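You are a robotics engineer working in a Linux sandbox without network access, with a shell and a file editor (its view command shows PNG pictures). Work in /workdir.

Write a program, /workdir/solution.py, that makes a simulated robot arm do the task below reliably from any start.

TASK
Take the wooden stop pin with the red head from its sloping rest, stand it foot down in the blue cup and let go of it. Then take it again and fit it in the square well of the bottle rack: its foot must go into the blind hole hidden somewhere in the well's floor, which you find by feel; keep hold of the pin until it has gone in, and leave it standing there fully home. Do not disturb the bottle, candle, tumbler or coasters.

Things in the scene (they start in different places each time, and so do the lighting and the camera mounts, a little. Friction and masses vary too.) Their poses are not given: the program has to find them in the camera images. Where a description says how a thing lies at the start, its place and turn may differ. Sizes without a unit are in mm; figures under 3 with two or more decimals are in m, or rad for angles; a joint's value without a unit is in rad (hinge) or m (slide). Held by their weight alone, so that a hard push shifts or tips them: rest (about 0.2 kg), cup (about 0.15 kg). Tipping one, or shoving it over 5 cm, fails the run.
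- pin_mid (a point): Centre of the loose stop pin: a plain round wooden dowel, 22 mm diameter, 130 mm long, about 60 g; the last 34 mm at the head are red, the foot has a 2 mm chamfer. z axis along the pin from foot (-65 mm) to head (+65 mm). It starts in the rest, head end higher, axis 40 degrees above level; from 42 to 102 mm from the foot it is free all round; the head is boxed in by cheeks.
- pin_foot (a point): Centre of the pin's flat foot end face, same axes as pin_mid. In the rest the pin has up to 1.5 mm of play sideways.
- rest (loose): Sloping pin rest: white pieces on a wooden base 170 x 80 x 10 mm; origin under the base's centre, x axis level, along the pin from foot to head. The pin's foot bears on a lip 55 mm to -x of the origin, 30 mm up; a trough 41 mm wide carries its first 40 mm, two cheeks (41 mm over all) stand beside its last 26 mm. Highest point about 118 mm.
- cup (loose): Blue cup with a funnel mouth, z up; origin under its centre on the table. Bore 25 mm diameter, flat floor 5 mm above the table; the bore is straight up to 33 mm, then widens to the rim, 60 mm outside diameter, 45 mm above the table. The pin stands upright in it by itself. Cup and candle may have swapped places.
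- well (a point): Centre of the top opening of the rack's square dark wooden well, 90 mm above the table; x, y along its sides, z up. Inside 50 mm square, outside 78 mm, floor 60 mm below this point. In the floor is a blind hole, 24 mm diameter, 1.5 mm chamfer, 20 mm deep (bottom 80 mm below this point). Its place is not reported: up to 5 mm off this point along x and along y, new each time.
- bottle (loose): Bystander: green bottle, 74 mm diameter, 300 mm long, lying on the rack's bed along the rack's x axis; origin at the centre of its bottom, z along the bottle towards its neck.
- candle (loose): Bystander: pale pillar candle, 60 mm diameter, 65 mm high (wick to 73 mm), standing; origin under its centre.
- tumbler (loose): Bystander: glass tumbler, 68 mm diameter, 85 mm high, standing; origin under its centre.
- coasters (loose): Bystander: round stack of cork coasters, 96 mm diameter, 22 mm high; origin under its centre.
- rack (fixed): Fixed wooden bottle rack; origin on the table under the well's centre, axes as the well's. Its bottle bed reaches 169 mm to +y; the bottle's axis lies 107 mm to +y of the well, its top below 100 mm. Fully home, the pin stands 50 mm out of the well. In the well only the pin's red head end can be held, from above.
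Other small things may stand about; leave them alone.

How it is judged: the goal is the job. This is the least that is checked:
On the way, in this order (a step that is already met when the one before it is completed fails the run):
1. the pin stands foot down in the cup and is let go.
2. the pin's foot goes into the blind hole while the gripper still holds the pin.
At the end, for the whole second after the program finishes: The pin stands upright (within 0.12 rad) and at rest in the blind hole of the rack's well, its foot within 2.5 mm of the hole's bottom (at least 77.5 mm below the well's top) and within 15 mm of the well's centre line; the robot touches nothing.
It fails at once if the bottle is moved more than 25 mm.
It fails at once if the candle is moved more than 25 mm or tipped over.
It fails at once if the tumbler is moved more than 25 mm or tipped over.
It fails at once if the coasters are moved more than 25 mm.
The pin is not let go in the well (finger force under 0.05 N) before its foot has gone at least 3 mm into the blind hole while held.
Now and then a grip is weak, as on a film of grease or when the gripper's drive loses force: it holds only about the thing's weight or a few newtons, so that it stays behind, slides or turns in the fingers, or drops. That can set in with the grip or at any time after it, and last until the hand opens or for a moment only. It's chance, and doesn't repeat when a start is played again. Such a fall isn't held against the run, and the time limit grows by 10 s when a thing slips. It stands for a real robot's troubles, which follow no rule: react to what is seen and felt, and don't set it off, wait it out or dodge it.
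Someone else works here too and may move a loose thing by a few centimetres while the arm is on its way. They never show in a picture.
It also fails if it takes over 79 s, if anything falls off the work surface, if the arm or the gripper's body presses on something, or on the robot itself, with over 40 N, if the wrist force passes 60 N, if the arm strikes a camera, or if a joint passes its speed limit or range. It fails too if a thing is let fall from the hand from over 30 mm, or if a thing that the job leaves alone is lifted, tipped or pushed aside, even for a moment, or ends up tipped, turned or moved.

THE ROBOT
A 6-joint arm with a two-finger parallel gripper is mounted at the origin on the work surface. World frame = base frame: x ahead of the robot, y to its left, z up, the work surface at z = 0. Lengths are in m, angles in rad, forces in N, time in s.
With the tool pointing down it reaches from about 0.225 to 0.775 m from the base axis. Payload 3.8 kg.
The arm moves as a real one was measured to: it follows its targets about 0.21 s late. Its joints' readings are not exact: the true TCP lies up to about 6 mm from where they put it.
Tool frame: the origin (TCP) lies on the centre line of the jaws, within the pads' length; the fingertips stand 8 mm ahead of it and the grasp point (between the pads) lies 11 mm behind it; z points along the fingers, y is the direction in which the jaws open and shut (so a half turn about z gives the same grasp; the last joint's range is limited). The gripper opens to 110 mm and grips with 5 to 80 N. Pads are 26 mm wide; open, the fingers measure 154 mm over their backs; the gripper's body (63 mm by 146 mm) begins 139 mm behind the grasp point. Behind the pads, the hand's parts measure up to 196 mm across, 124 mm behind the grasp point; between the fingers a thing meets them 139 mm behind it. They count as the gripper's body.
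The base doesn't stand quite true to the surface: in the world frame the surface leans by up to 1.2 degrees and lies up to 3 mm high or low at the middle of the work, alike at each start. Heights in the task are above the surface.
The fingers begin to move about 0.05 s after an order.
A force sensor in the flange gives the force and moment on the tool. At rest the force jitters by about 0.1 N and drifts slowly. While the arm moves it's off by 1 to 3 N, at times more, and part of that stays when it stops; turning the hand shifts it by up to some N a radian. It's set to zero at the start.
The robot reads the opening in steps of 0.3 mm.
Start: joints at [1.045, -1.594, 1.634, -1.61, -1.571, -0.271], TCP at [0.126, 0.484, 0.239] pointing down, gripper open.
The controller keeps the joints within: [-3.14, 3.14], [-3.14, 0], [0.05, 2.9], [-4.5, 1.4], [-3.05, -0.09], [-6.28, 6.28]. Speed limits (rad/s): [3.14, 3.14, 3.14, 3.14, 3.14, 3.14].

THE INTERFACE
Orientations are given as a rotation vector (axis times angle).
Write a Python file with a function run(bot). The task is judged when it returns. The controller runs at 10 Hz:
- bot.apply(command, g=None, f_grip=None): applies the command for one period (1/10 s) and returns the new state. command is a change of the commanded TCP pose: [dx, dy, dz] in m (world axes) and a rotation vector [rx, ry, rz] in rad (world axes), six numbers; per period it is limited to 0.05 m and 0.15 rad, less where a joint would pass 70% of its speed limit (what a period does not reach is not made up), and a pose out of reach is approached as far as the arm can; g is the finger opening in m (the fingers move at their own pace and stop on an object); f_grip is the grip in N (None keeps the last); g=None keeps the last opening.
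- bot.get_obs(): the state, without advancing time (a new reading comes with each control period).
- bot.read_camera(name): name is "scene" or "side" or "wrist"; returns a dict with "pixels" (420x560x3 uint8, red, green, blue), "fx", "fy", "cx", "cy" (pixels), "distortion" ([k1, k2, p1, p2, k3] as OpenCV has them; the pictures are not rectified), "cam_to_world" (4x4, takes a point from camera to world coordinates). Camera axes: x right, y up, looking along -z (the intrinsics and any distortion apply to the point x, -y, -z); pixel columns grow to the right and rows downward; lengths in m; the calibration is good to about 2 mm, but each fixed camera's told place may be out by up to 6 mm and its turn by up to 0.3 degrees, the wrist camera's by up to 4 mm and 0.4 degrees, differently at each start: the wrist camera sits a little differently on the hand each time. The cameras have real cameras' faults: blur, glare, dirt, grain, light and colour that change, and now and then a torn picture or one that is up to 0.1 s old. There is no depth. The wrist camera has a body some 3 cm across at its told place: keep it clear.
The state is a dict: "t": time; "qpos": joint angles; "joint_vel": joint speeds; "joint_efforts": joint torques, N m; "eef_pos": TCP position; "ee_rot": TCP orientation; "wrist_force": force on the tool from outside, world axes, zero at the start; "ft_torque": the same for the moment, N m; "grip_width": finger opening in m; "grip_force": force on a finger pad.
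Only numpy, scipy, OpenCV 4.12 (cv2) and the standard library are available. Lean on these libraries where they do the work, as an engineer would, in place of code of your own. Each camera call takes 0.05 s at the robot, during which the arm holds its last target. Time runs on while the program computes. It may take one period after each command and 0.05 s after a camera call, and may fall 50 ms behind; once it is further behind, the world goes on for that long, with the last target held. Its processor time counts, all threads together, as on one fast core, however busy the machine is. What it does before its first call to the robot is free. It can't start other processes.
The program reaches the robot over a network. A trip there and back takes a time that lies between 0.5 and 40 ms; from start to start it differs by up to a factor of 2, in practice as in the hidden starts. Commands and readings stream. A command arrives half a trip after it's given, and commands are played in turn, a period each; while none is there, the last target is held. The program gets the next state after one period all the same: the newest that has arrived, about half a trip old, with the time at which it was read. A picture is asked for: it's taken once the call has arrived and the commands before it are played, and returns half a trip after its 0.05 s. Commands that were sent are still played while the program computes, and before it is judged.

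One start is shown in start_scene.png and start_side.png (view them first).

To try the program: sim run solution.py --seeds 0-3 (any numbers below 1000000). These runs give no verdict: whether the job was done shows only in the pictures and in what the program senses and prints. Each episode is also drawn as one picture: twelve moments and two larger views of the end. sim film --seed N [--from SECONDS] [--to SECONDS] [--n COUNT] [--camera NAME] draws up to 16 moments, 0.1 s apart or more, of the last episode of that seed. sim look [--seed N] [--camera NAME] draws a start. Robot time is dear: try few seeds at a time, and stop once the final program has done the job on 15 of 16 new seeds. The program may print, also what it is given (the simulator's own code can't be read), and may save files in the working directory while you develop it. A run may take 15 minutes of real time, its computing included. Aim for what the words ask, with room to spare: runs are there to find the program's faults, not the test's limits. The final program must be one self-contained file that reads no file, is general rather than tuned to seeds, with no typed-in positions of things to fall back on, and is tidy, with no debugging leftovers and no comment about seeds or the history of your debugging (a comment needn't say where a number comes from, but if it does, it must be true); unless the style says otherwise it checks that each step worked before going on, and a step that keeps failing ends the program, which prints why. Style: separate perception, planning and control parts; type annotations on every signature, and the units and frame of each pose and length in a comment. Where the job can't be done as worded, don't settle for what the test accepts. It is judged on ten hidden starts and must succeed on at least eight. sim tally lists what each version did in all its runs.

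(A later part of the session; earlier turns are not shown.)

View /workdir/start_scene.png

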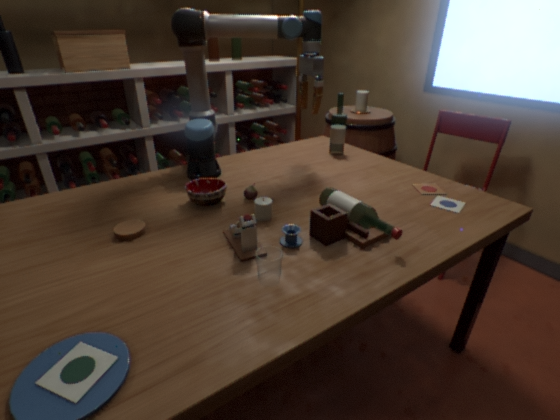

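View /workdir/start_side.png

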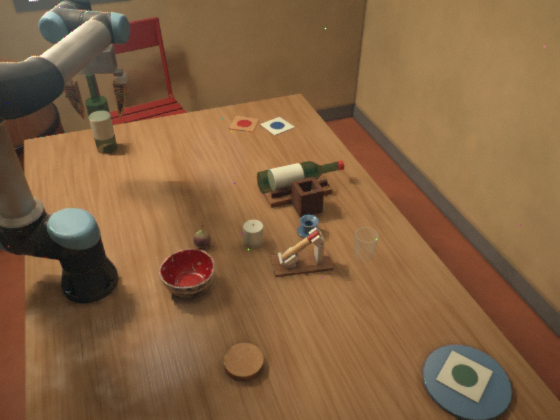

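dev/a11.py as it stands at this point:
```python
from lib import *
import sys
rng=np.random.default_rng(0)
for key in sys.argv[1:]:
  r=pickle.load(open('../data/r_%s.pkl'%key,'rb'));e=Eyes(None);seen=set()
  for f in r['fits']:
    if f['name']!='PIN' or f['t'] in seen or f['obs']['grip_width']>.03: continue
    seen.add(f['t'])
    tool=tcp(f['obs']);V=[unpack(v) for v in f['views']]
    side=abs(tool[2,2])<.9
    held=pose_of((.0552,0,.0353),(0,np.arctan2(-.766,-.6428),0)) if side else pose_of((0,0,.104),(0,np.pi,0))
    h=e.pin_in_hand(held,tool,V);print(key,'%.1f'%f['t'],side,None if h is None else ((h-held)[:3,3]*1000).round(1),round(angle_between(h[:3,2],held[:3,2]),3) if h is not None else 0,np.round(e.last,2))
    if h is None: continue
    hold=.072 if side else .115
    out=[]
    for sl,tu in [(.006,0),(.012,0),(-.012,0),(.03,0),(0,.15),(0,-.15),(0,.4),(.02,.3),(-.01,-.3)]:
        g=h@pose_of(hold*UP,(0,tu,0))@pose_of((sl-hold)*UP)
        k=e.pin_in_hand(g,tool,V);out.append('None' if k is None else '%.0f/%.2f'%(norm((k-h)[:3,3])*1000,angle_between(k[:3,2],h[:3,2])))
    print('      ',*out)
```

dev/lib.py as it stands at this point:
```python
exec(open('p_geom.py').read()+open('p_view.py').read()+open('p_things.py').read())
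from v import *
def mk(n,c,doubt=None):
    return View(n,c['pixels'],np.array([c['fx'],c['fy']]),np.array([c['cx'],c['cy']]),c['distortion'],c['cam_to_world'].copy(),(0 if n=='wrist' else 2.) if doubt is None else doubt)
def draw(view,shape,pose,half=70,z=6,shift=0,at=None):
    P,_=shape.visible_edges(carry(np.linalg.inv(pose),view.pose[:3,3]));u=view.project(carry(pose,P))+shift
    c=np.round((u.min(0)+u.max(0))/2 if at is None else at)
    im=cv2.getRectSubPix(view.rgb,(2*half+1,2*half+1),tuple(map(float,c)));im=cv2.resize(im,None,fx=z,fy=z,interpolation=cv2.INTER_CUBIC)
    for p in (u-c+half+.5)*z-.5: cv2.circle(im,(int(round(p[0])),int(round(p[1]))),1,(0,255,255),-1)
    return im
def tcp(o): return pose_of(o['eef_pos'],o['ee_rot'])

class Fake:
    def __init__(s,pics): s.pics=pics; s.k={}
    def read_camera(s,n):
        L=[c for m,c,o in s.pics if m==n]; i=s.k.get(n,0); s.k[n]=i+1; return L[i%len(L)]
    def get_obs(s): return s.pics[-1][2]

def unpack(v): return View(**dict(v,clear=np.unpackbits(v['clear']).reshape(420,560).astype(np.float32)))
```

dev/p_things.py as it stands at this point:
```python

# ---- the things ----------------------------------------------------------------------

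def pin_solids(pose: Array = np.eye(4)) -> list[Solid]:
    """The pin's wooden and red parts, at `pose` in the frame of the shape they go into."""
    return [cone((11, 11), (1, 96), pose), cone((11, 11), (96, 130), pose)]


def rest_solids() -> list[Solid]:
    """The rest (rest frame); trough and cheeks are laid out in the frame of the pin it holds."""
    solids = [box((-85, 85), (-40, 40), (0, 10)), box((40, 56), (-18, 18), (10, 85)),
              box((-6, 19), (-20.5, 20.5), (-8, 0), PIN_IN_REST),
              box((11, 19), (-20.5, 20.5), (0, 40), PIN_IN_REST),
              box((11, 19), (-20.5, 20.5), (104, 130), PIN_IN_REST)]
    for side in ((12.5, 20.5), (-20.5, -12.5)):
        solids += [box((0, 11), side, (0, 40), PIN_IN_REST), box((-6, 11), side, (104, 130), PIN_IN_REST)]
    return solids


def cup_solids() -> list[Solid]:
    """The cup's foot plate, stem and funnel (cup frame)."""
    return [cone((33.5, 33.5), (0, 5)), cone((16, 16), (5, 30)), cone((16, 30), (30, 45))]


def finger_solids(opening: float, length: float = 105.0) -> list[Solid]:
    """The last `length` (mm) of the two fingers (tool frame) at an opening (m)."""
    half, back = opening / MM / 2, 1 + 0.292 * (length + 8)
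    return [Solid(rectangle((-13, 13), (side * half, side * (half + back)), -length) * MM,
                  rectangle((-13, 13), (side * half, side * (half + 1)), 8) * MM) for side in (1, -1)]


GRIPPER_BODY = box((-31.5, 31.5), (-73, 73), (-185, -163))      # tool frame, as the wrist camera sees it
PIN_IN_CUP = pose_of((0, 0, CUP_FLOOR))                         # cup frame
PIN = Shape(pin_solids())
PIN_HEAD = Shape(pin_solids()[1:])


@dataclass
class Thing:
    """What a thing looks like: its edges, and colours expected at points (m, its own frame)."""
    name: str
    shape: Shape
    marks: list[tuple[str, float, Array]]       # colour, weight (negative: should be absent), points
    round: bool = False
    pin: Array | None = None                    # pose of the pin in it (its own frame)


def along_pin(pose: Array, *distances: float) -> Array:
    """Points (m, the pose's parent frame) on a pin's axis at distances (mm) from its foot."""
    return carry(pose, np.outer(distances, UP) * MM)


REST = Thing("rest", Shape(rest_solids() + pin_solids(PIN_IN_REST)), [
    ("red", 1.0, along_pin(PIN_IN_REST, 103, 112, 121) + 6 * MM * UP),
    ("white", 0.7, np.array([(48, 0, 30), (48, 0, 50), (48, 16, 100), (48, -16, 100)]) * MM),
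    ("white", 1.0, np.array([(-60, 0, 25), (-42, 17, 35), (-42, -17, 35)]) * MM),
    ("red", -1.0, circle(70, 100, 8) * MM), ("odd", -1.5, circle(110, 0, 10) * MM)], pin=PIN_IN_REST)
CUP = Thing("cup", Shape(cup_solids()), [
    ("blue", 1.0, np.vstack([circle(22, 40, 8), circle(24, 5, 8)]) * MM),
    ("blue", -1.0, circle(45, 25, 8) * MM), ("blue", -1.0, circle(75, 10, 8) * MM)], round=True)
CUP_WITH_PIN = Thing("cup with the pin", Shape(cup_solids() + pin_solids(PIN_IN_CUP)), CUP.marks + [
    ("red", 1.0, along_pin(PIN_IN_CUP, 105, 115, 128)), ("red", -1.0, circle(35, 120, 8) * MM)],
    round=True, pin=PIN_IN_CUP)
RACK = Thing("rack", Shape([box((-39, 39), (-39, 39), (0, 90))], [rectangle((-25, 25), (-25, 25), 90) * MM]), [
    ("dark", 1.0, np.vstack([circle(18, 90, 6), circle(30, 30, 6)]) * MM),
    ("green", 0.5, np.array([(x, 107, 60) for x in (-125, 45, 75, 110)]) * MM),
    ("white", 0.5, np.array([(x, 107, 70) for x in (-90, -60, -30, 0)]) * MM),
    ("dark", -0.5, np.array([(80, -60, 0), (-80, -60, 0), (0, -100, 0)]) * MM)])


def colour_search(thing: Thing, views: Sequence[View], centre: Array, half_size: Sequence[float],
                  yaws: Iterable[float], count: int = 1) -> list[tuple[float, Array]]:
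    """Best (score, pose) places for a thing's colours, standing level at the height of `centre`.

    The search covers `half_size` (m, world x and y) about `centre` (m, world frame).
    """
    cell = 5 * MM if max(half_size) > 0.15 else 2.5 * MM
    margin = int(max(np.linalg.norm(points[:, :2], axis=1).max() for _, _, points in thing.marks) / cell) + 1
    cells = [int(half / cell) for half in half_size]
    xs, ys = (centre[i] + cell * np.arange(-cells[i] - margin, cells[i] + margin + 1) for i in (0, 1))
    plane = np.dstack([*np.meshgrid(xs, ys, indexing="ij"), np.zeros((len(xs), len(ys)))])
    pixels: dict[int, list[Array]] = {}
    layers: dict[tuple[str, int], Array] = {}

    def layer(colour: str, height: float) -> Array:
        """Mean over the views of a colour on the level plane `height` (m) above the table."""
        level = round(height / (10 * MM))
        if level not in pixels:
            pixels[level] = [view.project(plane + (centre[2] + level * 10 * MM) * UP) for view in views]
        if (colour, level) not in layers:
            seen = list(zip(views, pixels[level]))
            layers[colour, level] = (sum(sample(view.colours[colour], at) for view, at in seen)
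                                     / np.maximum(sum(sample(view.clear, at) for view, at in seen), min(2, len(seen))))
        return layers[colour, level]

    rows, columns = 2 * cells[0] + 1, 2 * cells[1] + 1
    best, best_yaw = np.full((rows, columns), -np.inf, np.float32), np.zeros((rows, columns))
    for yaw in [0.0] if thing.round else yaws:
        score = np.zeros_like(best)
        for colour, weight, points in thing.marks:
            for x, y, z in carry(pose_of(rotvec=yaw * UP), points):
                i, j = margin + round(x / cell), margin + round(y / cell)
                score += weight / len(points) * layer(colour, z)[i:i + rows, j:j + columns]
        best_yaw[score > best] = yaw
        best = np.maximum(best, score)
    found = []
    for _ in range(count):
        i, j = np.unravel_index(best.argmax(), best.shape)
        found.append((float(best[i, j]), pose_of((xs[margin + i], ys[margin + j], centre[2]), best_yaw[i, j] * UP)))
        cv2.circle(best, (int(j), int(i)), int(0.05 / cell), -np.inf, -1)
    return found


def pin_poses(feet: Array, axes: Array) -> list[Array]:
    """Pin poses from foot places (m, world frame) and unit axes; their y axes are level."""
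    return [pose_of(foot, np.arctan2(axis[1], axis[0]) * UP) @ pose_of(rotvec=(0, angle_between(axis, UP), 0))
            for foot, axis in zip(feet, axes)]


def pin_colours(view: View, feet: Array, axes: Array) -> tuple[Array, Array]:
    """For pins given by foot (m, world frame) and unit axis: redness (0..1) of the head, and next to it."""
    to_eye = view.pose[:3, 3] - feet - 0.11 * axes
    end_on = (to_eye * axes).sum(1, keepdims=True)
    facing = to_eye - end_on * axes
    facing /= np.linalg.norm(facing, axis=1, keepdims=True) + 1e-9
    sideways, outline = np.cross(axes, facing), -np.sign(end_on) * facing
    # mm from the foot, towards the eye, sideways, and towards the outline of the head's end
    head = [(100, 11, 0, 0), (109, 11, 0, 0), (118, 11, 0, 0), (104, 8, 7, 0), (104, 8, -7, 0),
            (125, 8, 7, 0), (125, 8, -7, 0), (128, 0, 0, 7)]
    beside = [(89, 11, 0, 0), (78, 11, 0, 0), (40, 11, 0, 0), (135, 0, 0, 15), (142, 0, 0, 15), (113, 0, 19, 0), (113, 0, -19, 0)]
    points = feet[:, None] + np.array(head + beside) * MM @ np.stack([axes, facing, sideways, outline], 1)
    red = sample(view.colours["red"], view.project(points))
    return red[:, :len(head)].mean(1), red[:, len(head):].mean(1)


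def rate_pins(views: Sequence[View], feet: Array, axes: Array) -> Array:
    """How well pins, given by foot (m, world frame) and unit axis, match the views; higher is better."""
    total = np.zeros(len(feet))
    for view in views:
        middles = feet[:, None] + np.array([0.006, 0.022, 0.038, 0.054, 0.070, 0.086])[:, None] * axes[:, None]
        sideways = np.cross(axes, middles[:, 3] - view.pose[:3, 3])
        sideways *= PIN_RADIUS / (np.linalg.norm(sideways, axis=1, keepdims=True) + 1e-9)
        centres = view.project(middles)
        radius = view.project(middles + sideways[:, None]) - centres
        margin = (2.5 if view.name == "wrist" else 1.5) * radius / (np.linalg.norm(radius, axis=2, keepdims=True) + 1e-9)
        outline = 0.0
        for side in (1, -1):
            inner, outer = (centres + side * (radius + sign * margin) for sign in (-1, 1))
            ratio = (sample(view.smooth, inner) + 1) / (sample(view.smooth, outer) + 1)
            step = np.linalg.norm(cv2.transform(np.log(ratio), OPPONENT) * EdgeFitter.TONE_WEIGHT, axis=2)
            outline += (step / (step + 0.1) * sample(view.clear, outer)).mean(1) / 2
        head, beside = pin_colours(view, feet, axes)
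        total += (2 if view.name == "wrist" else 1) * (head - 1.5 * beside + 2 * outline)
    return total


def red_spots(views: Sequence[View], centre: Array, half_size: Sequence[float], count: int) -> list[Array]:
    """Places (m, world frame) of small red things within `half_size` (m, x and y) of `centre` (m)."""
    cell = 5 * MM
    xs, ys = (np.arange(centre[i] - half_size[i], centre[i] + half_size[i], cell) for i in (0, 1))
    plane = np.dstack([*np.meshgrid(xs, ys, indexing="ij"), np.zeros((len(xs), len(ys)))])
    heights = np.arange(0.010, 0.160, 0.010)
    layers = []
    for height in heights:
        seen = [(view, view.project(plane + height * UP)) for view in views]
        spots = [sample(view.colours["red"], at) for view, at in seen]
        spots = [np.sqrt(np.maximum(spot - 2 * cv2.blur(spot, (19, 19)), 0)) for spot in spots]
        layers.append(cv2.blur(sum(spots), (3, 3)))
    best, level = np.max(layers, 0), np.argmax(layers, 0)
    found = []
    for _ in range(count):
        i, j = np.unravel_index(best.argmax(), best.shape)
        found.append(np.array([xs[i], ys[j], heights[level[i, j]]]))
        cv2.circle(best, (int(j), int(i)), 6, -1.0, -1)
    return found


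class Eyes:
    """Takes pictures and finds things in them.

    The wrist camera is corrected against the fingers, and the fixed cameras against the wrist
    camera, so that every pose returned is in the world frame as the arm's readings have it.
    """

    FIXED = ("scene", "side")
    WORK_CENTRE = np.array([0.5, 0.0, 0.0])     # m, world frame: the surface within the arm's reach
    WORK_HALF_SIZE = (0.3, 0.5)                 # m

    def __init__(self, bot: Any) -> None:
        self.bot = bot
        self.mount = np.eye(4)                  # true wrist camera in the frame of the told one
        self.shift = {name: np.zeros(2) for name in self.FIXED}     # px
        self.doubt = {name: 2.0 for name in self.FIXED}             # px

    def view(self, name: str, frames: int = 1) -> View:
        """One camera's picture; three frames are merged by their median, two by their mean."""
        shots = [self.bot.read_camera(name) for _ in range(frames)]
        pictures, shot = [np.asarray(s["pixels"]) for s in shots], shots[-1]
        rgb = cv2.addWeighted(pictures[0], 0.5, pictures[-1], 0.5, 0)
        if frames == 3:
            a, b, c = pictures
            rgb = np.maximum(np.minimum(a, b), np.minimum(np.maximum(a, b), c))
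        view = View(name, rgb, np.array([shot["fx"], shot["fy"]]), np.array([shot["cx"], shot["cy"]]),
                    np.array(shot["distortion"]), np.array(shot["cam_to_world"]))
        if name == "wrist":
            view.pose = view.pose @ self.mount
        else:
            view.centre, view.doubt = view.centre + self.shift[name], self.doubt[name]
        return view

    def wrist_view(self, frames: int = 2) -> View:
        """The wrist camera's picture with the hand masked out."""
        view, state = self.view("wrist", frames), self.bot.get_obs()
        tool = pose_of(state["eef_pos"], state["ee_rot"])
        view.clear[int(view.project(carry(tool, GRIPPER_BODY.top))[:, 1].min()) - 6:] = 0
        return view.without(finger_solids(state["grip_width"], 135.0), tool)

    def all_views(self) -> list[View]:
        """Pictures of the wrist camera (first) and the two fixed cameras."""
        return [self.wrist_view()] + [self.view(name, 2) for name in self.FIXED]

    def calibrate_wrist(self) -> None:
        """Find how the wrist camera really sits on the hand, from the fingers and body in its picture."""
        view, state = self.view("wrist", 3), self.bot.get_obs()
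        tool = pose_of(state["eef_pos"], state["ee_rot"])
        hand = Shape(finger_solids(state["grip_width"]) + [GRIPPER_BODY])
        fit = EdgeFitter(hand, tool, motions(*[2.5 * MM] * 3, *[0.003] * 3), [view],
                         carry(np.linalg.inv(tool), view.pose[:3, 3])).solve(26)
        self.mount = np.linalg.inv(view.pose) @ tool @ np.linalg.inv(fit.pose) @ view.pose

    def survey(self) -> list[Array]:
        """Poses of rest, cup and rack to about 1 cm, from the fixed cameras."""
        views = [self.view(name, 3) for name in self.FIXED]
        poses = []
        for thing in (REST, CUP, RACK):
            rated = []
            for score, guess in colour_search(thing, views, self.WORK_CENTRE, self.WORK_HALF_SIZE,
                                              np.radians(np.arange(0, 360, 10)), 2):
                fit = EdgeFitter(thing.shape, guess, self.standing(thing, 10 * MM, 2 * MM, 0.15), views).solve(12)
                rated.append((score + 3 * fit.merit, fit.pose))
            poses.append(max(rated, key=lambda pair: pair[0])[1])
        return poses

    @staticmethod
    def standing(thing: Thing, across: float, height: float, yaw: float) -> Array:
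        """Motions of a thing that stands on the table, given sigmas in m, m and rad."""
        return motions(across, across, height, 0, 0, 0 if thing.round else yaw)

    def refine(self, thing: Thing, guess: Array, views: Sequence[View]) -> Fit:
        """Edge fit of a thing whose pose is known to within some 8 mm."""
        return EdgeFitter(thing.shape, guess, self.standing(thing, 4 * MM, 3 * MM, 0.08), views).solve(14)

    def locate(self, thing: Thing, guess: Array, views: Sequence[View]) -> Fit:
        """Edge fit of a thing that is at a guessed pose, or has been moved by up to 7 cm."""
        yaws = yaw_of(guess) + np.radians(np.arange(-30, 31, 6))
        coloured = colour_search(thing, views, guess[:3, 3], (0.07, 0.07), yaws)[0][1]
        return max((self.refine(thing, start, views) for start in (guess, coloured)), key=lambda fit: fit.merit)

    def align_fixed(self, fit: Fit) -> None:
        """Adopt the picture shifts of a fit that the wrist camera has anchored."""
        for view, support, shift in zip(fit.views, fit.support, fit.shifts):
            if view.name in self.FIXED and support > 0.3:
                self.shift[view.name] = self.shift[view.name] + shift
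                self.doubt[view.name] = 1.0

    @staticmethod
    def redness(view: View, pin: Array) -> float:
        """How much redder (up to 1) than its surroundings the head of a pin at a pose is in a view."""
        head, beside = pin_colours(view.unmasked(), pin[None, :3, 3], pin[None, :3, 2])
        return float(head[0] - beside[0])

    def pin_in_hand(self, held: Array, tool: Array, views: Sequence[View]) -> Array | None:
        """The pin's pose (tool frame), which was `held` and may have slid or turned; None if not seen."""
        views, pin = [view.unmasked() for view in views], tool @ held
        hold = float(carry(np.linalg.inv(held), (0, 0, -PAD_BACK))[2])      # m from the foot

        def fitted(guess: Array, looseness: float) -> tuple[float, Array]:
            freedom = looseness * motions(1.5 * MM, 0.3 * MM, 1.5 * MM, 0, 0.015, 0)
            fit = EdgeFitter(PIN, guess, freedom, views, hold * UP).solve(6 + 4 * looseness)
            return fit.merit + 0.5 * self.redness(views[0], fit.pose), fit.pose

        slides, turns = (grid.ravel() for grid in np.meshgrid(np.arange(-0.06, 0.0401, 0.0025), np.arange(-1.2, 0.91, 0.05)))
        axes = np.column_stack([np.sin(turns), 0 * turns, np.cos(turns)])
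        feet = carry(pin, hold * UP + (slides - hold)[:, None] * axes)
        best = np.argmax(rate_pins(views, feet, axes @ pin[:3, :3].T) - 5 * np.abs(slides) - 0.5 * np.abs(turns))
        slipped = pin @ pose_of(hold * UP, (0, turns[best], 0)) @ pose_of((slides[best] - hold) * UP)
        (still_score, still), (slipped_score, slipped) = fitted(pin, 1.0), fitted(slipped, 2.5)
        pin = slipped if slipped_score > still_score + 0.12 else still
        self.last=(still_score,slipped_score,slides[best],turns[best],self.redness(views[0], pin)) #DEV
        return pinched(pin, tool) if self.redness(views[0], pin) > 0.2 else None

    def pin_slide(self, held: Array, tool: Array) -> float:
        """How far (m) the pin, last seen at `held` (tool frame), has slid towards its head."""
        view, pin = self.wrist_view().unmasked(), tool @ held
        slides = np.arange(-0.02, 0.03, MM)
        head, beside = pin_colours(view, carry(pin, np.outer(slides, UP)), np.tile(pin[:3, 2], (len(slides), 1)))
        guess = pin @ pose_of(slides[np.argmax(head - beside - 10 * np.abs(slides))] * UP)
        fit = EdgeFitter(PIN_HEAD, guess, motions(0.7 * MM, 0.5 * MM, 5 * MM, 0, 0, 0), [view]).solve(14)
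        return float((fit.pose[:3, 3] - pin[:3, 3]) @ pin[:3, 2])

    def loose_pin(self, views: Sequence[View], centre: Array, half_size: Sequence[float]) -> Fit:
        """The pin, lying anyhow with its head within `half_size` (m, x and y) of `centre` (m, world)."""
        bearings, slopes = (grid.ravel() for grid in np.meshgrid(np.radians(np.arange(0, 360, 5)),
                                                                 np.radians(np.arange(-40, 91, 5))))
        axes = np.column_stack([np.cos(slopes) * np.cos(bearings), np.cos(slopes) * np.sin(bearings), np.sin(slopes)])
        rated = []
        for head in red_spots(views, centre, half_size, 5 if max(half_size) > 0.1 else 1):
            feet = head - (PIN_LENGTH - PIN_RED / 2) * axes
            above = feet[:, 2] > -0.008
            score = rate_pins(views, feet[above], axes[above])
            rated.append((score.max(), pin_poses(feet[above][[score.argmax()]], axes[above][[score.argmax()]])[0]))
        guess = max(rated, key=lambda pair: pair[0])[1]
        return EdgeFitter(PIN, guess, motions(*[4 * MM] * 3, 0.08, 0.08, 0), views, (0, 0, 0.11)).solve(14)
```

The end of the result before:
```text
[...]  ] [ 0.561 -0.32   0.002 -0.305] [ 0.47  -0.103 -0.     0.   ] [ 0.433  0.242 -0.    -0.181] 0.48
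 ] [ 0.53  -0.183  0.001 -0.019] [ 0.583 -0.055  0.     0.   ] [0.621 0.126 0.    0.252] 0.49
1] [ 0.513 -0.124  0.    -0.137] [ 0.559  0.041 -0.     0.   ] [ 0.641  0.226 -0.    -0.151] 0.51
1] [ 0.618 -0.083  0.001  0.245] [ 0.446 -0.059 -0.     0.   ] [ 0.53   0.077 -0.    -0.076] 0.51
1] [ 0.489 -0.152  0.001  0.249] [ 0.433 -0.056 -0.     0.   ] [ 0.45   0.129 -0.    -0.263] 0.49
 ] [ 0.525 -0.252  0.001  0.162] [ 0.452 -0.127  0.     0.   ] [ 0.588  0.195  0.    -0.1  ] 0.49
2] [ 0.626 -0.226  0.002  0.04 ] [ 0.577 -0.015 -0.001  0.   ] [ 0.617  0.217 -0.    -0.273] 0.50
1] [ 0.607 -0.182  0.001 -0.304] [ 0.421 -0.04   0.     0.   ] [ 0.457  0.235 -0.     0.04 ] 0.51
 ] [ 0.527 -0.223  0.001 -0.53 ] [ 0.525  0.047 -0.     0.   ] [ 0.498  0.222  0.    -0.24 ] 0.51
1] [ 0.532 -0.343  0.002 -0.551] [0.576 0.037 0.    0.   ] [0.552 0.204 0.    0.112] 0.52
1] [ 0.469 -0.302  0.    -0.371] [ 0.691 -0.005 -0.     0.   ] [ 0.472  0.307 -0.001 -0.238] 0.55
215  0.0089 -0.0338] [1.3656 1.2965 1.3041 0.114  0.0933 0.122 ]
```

```bash
cd /workdir/dev; python3 - <<'EOF'
s=open('p_things.py').read()
a=s.index('def pin_colours');b=s.index('def red_spots')
s=s[:a]+'''def facing_frames(view: View, feet: Array, axes: Array) -> Array:
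    """For pins given by foot (m, world frame) and unit axis: rows towards the eye, sideways, along."""
    facing = view.pose[:3, 3] - feet - 0.09 * axes
    facing -= (facing * axes).sum(1, keepdims=True) * axes
    facing /= np.linalg.norm(facing, axis=1, keepdims=True) + 1e-9
    return np.stack([facing, np.cross(axes, facing), axes], 1)


def head_contrast(view: View, feet: Array, axes: Array) -> Array:
    """For pins given by foot (m, world frame) and unit axis: redness of the head less that beside it."""
    head = [(11, 0, 100), (11, 0, 109), (11, 0, 118), (8, 7, 104), (8, -7, 104), (8, 7, 125), (8, -7, 125), (-7, 0, 128)]
    beside = [(11, 0, 90), (11, 0, 80), (-15, 0, 134), (-15, 0, 142), (0, 19, 113), (0, -19, 113)]
    points = feet[:, None] + np.array(head + beside) * MM @ facing_frames(view, feet, axes)
    red = sample(view.colours["red"], view.project(points))
    return red[:, :len(head)].mean(1) - red[:, len(head):].mean(1)


def edge_evidence(view: View, feet: Array, axes: Array, marks: Array) -> Array:
    """For pins given by foot (m, world frame) and unit axis: mean contrast (0..1) across edges.

    `marks` has a point (mm) and a direction in each row, in the frame of `facing_frames`.
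    """
    frames = facing_frames(view, feet, axes)
    points = feet[:, None] + marks[:, :3] * MM @ frames
    pixels = view.project(points)
    along = view.project(points + marks[:, 3:] * MM @ frames) - pixels
    across = 1.8 * along[..., ::-1] * (1, -1) / (np.linalg.norm(along, axis=2, keepdims=True) + 1e-9)
    ratio = (sample(view.smooth, pixels + across) + 1) / (sample(view.smooth, pixels - across) + 1)
    step = cv2.transform(cv2.transform(cv2.log(ratio), OPPONENT) ** 2, EdgeFitter.TONE_WEIGHT ** 2)
    return (step / (step + 0.015) * sample(view.clear, pixels)).mean(1)


def ring_marks(height: float, radius: float, degrees: Sequence[float]) -> list[tuple[float, ...]]:
    """Rows for `edge_evidence` on a ring (mm) round the pin; 0 degrees faces the eye."""
    return [(radius * np.cos(a), radius * np.sin(a), height, -np.sin(a), np.cos(a), 0) for a in np.radians(degrees)]


PIN_SIDES = np.array([(0, side, height, 0, 0, 1) for side in (11, -11) for height in range(6, 96, 16)], float)
PIN_ENDS = np.array(ring_marks(130, 11, (135, 165, 195, 225, -25, 25)) + ring_marks(96, 11, (-35, 0, 35))
                    + ring_marks(1, 10.5, (-40, -15, 15, 40)))


def rate_pins(views: Sequence[View], feet: Array, axes: Array, between_fingers: bool = False) -> Array:
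    """How well pins, given by foot (m, world frame) and unit axis, match the views; higher is better."""
    total = np.zeros(len(feet))
    for view in views:
        contrast = head_contrast(view, feet, axes)
        if view.name != "wrist":
            total += 0.5 * contrast + edge_evidence(view, feet, axes, PIN_SIDES)
        elif between_fingers:           # there the sides cannot be told from the fingers' edges
            total += 1.5 * contrast + 3 * edge_evidence(view, feet, axes, PIN_ENDS)
        else:
            total += 1.5 * contrast + 3 * edge_evidence(view, feet, axes, np.vstack([PIN_SIDES, PIN_ENDS[::2]]))
    return total


'''+s[b:]
s=s.replace('''        head, beside = pin_colours(view.unmasked(), pin[None, :3, 3], pin[None, :3, 2])
        return float(head[0] - beside[0])''','''        return float(head_contrast(view, pin[None, :3, 3], pin[None, :3, 2])[0])''')
a=s.index('        def fitted(');b=s.index('    def loose_pin')
s=s[:a]+'''        def fitted(guess: Array, freedom: Array) -> tuple[float, Array]:
            pose = EdgeFitter(PIN, guess, freedom, views, hold * UP).solve(8).pose
            return float(rate_pins(views, pose[None, :3, 3], pose[None, :3, 2], True)[0]), pose

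        slides, turns = (grid.ravel() for grid in np.meshgrid(np.arange(-0.06, 0.0401, 0.002), np.arange(-0.9, 0.91, 0.03)))
        axes = np.column_stack([np.sin(turns), 0 * turns, np.cos(turns)])
        feet, axes = carry(pin, hold * UP + (slides - hold)[:, None] * axes), axes @ pin[:3, :3].T
        red = np.argsort(-head_contrast(views[0], feet, axes))[:600]
        best = red[np.argmax(rate_pins(views, feet[red], axes[red], True) - 5 * np.abs(slides[red]) - 0.5 * np.abs(turns[red]))]
        slipped = pin @ pose_of(hold * UP, (0, turns[best], 0)) @ pose_of((slides[best] - hold) * UP)
        still_score, still = fitted(pin, motions(1.5 * MM, 0.3 * MM, 1.5 * MM, 0, 0.015, 0))
        slipped_score, slipped = fitted(slipped, motions(2 * MM, 0.3 * MM, 3 * MM, 0, 0.03, 0))
        pin = slipped if slipped_score > still_score + 0.3 else still
        self.last=(still_score,slipped_score,slides[best],turns[best],self.redness(views[0], pin)) #DEV
        return pinched(pin, tool) if self.redness(views[0], pin) > 0.15 else None

    def pin_slide(self, held: Array, tool: Array) -> float:
        """How far (m) the pin, last seen at `held` (tool frame), has slid towards its head."""
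        view, pin = self.wrist_view().unmasked(), tool @ held
        slides = np.arange(-0.02, 0.035, 0.5 * MM)
        feet, axes = carry(pin, np.outer(slides, UP)), np.tile(pin[:3, 2], (len(slides), 1))
        score = head_contrast(view, feet, axes) + 2 * edge_evidence(view, feet, axes, PIN_ENDS[:9])
        return float(slides[np.argmax(score - 5 * np.abs(slides))])

'''+s[b:]
s=s.replace("PIN_HEAD = Shape(pin_solids()[1:])\n","")
open('p_things.py','w').write(s)
s=open('a11.py').read()
s+='''    e.wrist_view=lambda:V[0]
    print('       slide',[round(1000*(e.pin_slide(h@pose_of(-d*UP),tool)-d),1) for d in (0,.005,.01,.02,-.01)])
'''
open('a11.py','w').write(s)
EOF
time python3 a11.py 133276 153732 152859
```

```text
133276 14.3 True [1.1 0.  2.2] 0.004 [ 5.33  5.44 -0.    0.    0.99]
       3/0.01 3/0.01 4/0.01 3/0.01 4/0.01 3/0.01 3/0.01 3/0.01 3/0.01
       slide [-1.0, -1.0, -1.0, -1.0, -1.0]
133276 15.8 True [1.  0.  2.4] 0.005 [ 5.71  5.87 -0.    0.    0.93]
       4/0.01 5/0.01 7/0.03 4/0.01 5/0.00 4/0.01 5/0.01 5/0.00 4/0.01
       slide [-1.0, -1.0, -1.0, -1.0, -1.0]
133276 17.4 True [1.4 0.  2.8] 0.004 [ 5.77  5.79 -0.    0.    0.94]
       1/0.00 4/0.01 6/0.03 4/0.01 5/0.01 4/0.01 5/0.01 5/0.01 8/0.06
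       slide [-0.5, -0.5, -0.5, -0.5, -0.5]
133276 29.9 False [ 1.1  0.  -0.5] 0.018 [4.92 4.9  0.   0.   0.64]
       4/0.01 1/0.01 1/0.01 1/0.01 1/0.01 1/0.01 2/0.01 1/0.01 1/0.01
       slide [0.5, 0.5, 0.5, 0.5, 1.0]
153732 9.6 True [ 1.3  0.  -1.4] 0.006 [ 5.41  5.39 -0.    0.    0.9 ]
       3/0.01 1/0.00 1/0.00 1/0.00 1/0.00 1/0.00 1/0.00 0/0.00 1/0.00
       slide [-0.5, -0.5, -0.5, -0.5, -0.5]
153732 11.0 True [ 2.2  0.  -2.5] 0.005 [ 4.53  4.57 -0.01  0.03  0.6 ]
       3/0.01 1/0.00 0/0.00 1/0.00 1/0.00 1/0.00 1/0.00 1/0.00 1/0.00
       slide [0.0, 0.0, 0.0, 0.0, 0.5]
153732 12.6 True [ 1.9  0.  -0.8] 0.001 [ 5.13  5.15 -0.01  0.03  0.91]
       3/0.01 1/0.01 1/0.01 1/0.01 1/0.01 1/0.01 3/0.02 1/0.01 1/0.01
       slide [0.0, -0.5, -0.5, -0.5, 0.0]
153732 26.0 False [ 1.2  0.  -0.5] 0.007 [ 3.68  3.7   0.01 -0.03  0.5 ]
       5/0.00 10/0.01 9/0.02 3/0.00 3/0.01 3/0.00 3/0.00 3/0.01 3/0.00
       slide [-0.5, -0.5, -0.5, -0.5, -0.5]
152859 9.7 True [1. 0. 0.] 0.002 [ 5.17  5.17 -0.    0.    0.96]
       2/0.01 0/0.00 0/0.00 0/0.00 0/0.00 0/0.00 1/0.00 0/0.00 0/0.00
       slide [-0.5, -0.5, -0.5, -0.5, -0.5]
152859 11.4 True [1.2 0.  0.1] 0.003 [ 5.23  5.23 -0.    0.    0.89]
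       2/0.00 0/0.00 0/0.00 0/0.00 1/0.01 0/0.00 1/0.00 1/0.01 0/0.00
       slide [-0.5, -0.5, -0.5, -0.5, -0.5]
152859 24.0 False [ 1.8  0.  -0.2] 0.008 [ 3.32  2.91  0.03 -0.06  0.27]
       5/0.00 10/0.01 10/0.01 28/0.09 29/0.08 29/0.09 28/0.09 None 29/0.08
       slide [-1.0, -1.0, -1.0, -1.0, -1.0]
152859 24.9 False [ 1.   0.  -0.8] 0.006 [ 3.11  2.73  0.03 -0.06  0.24]
       6/0.00 10/0.01 31/0.06 32/0.06 31/0.06 31/0.07 32/0.06 None 46/0.44
       slide [-0.5, -0.5, -0.5, -0.5, -0.5]

real	0m19.441s
user	1m5.750s
sys	0m3.965s
```

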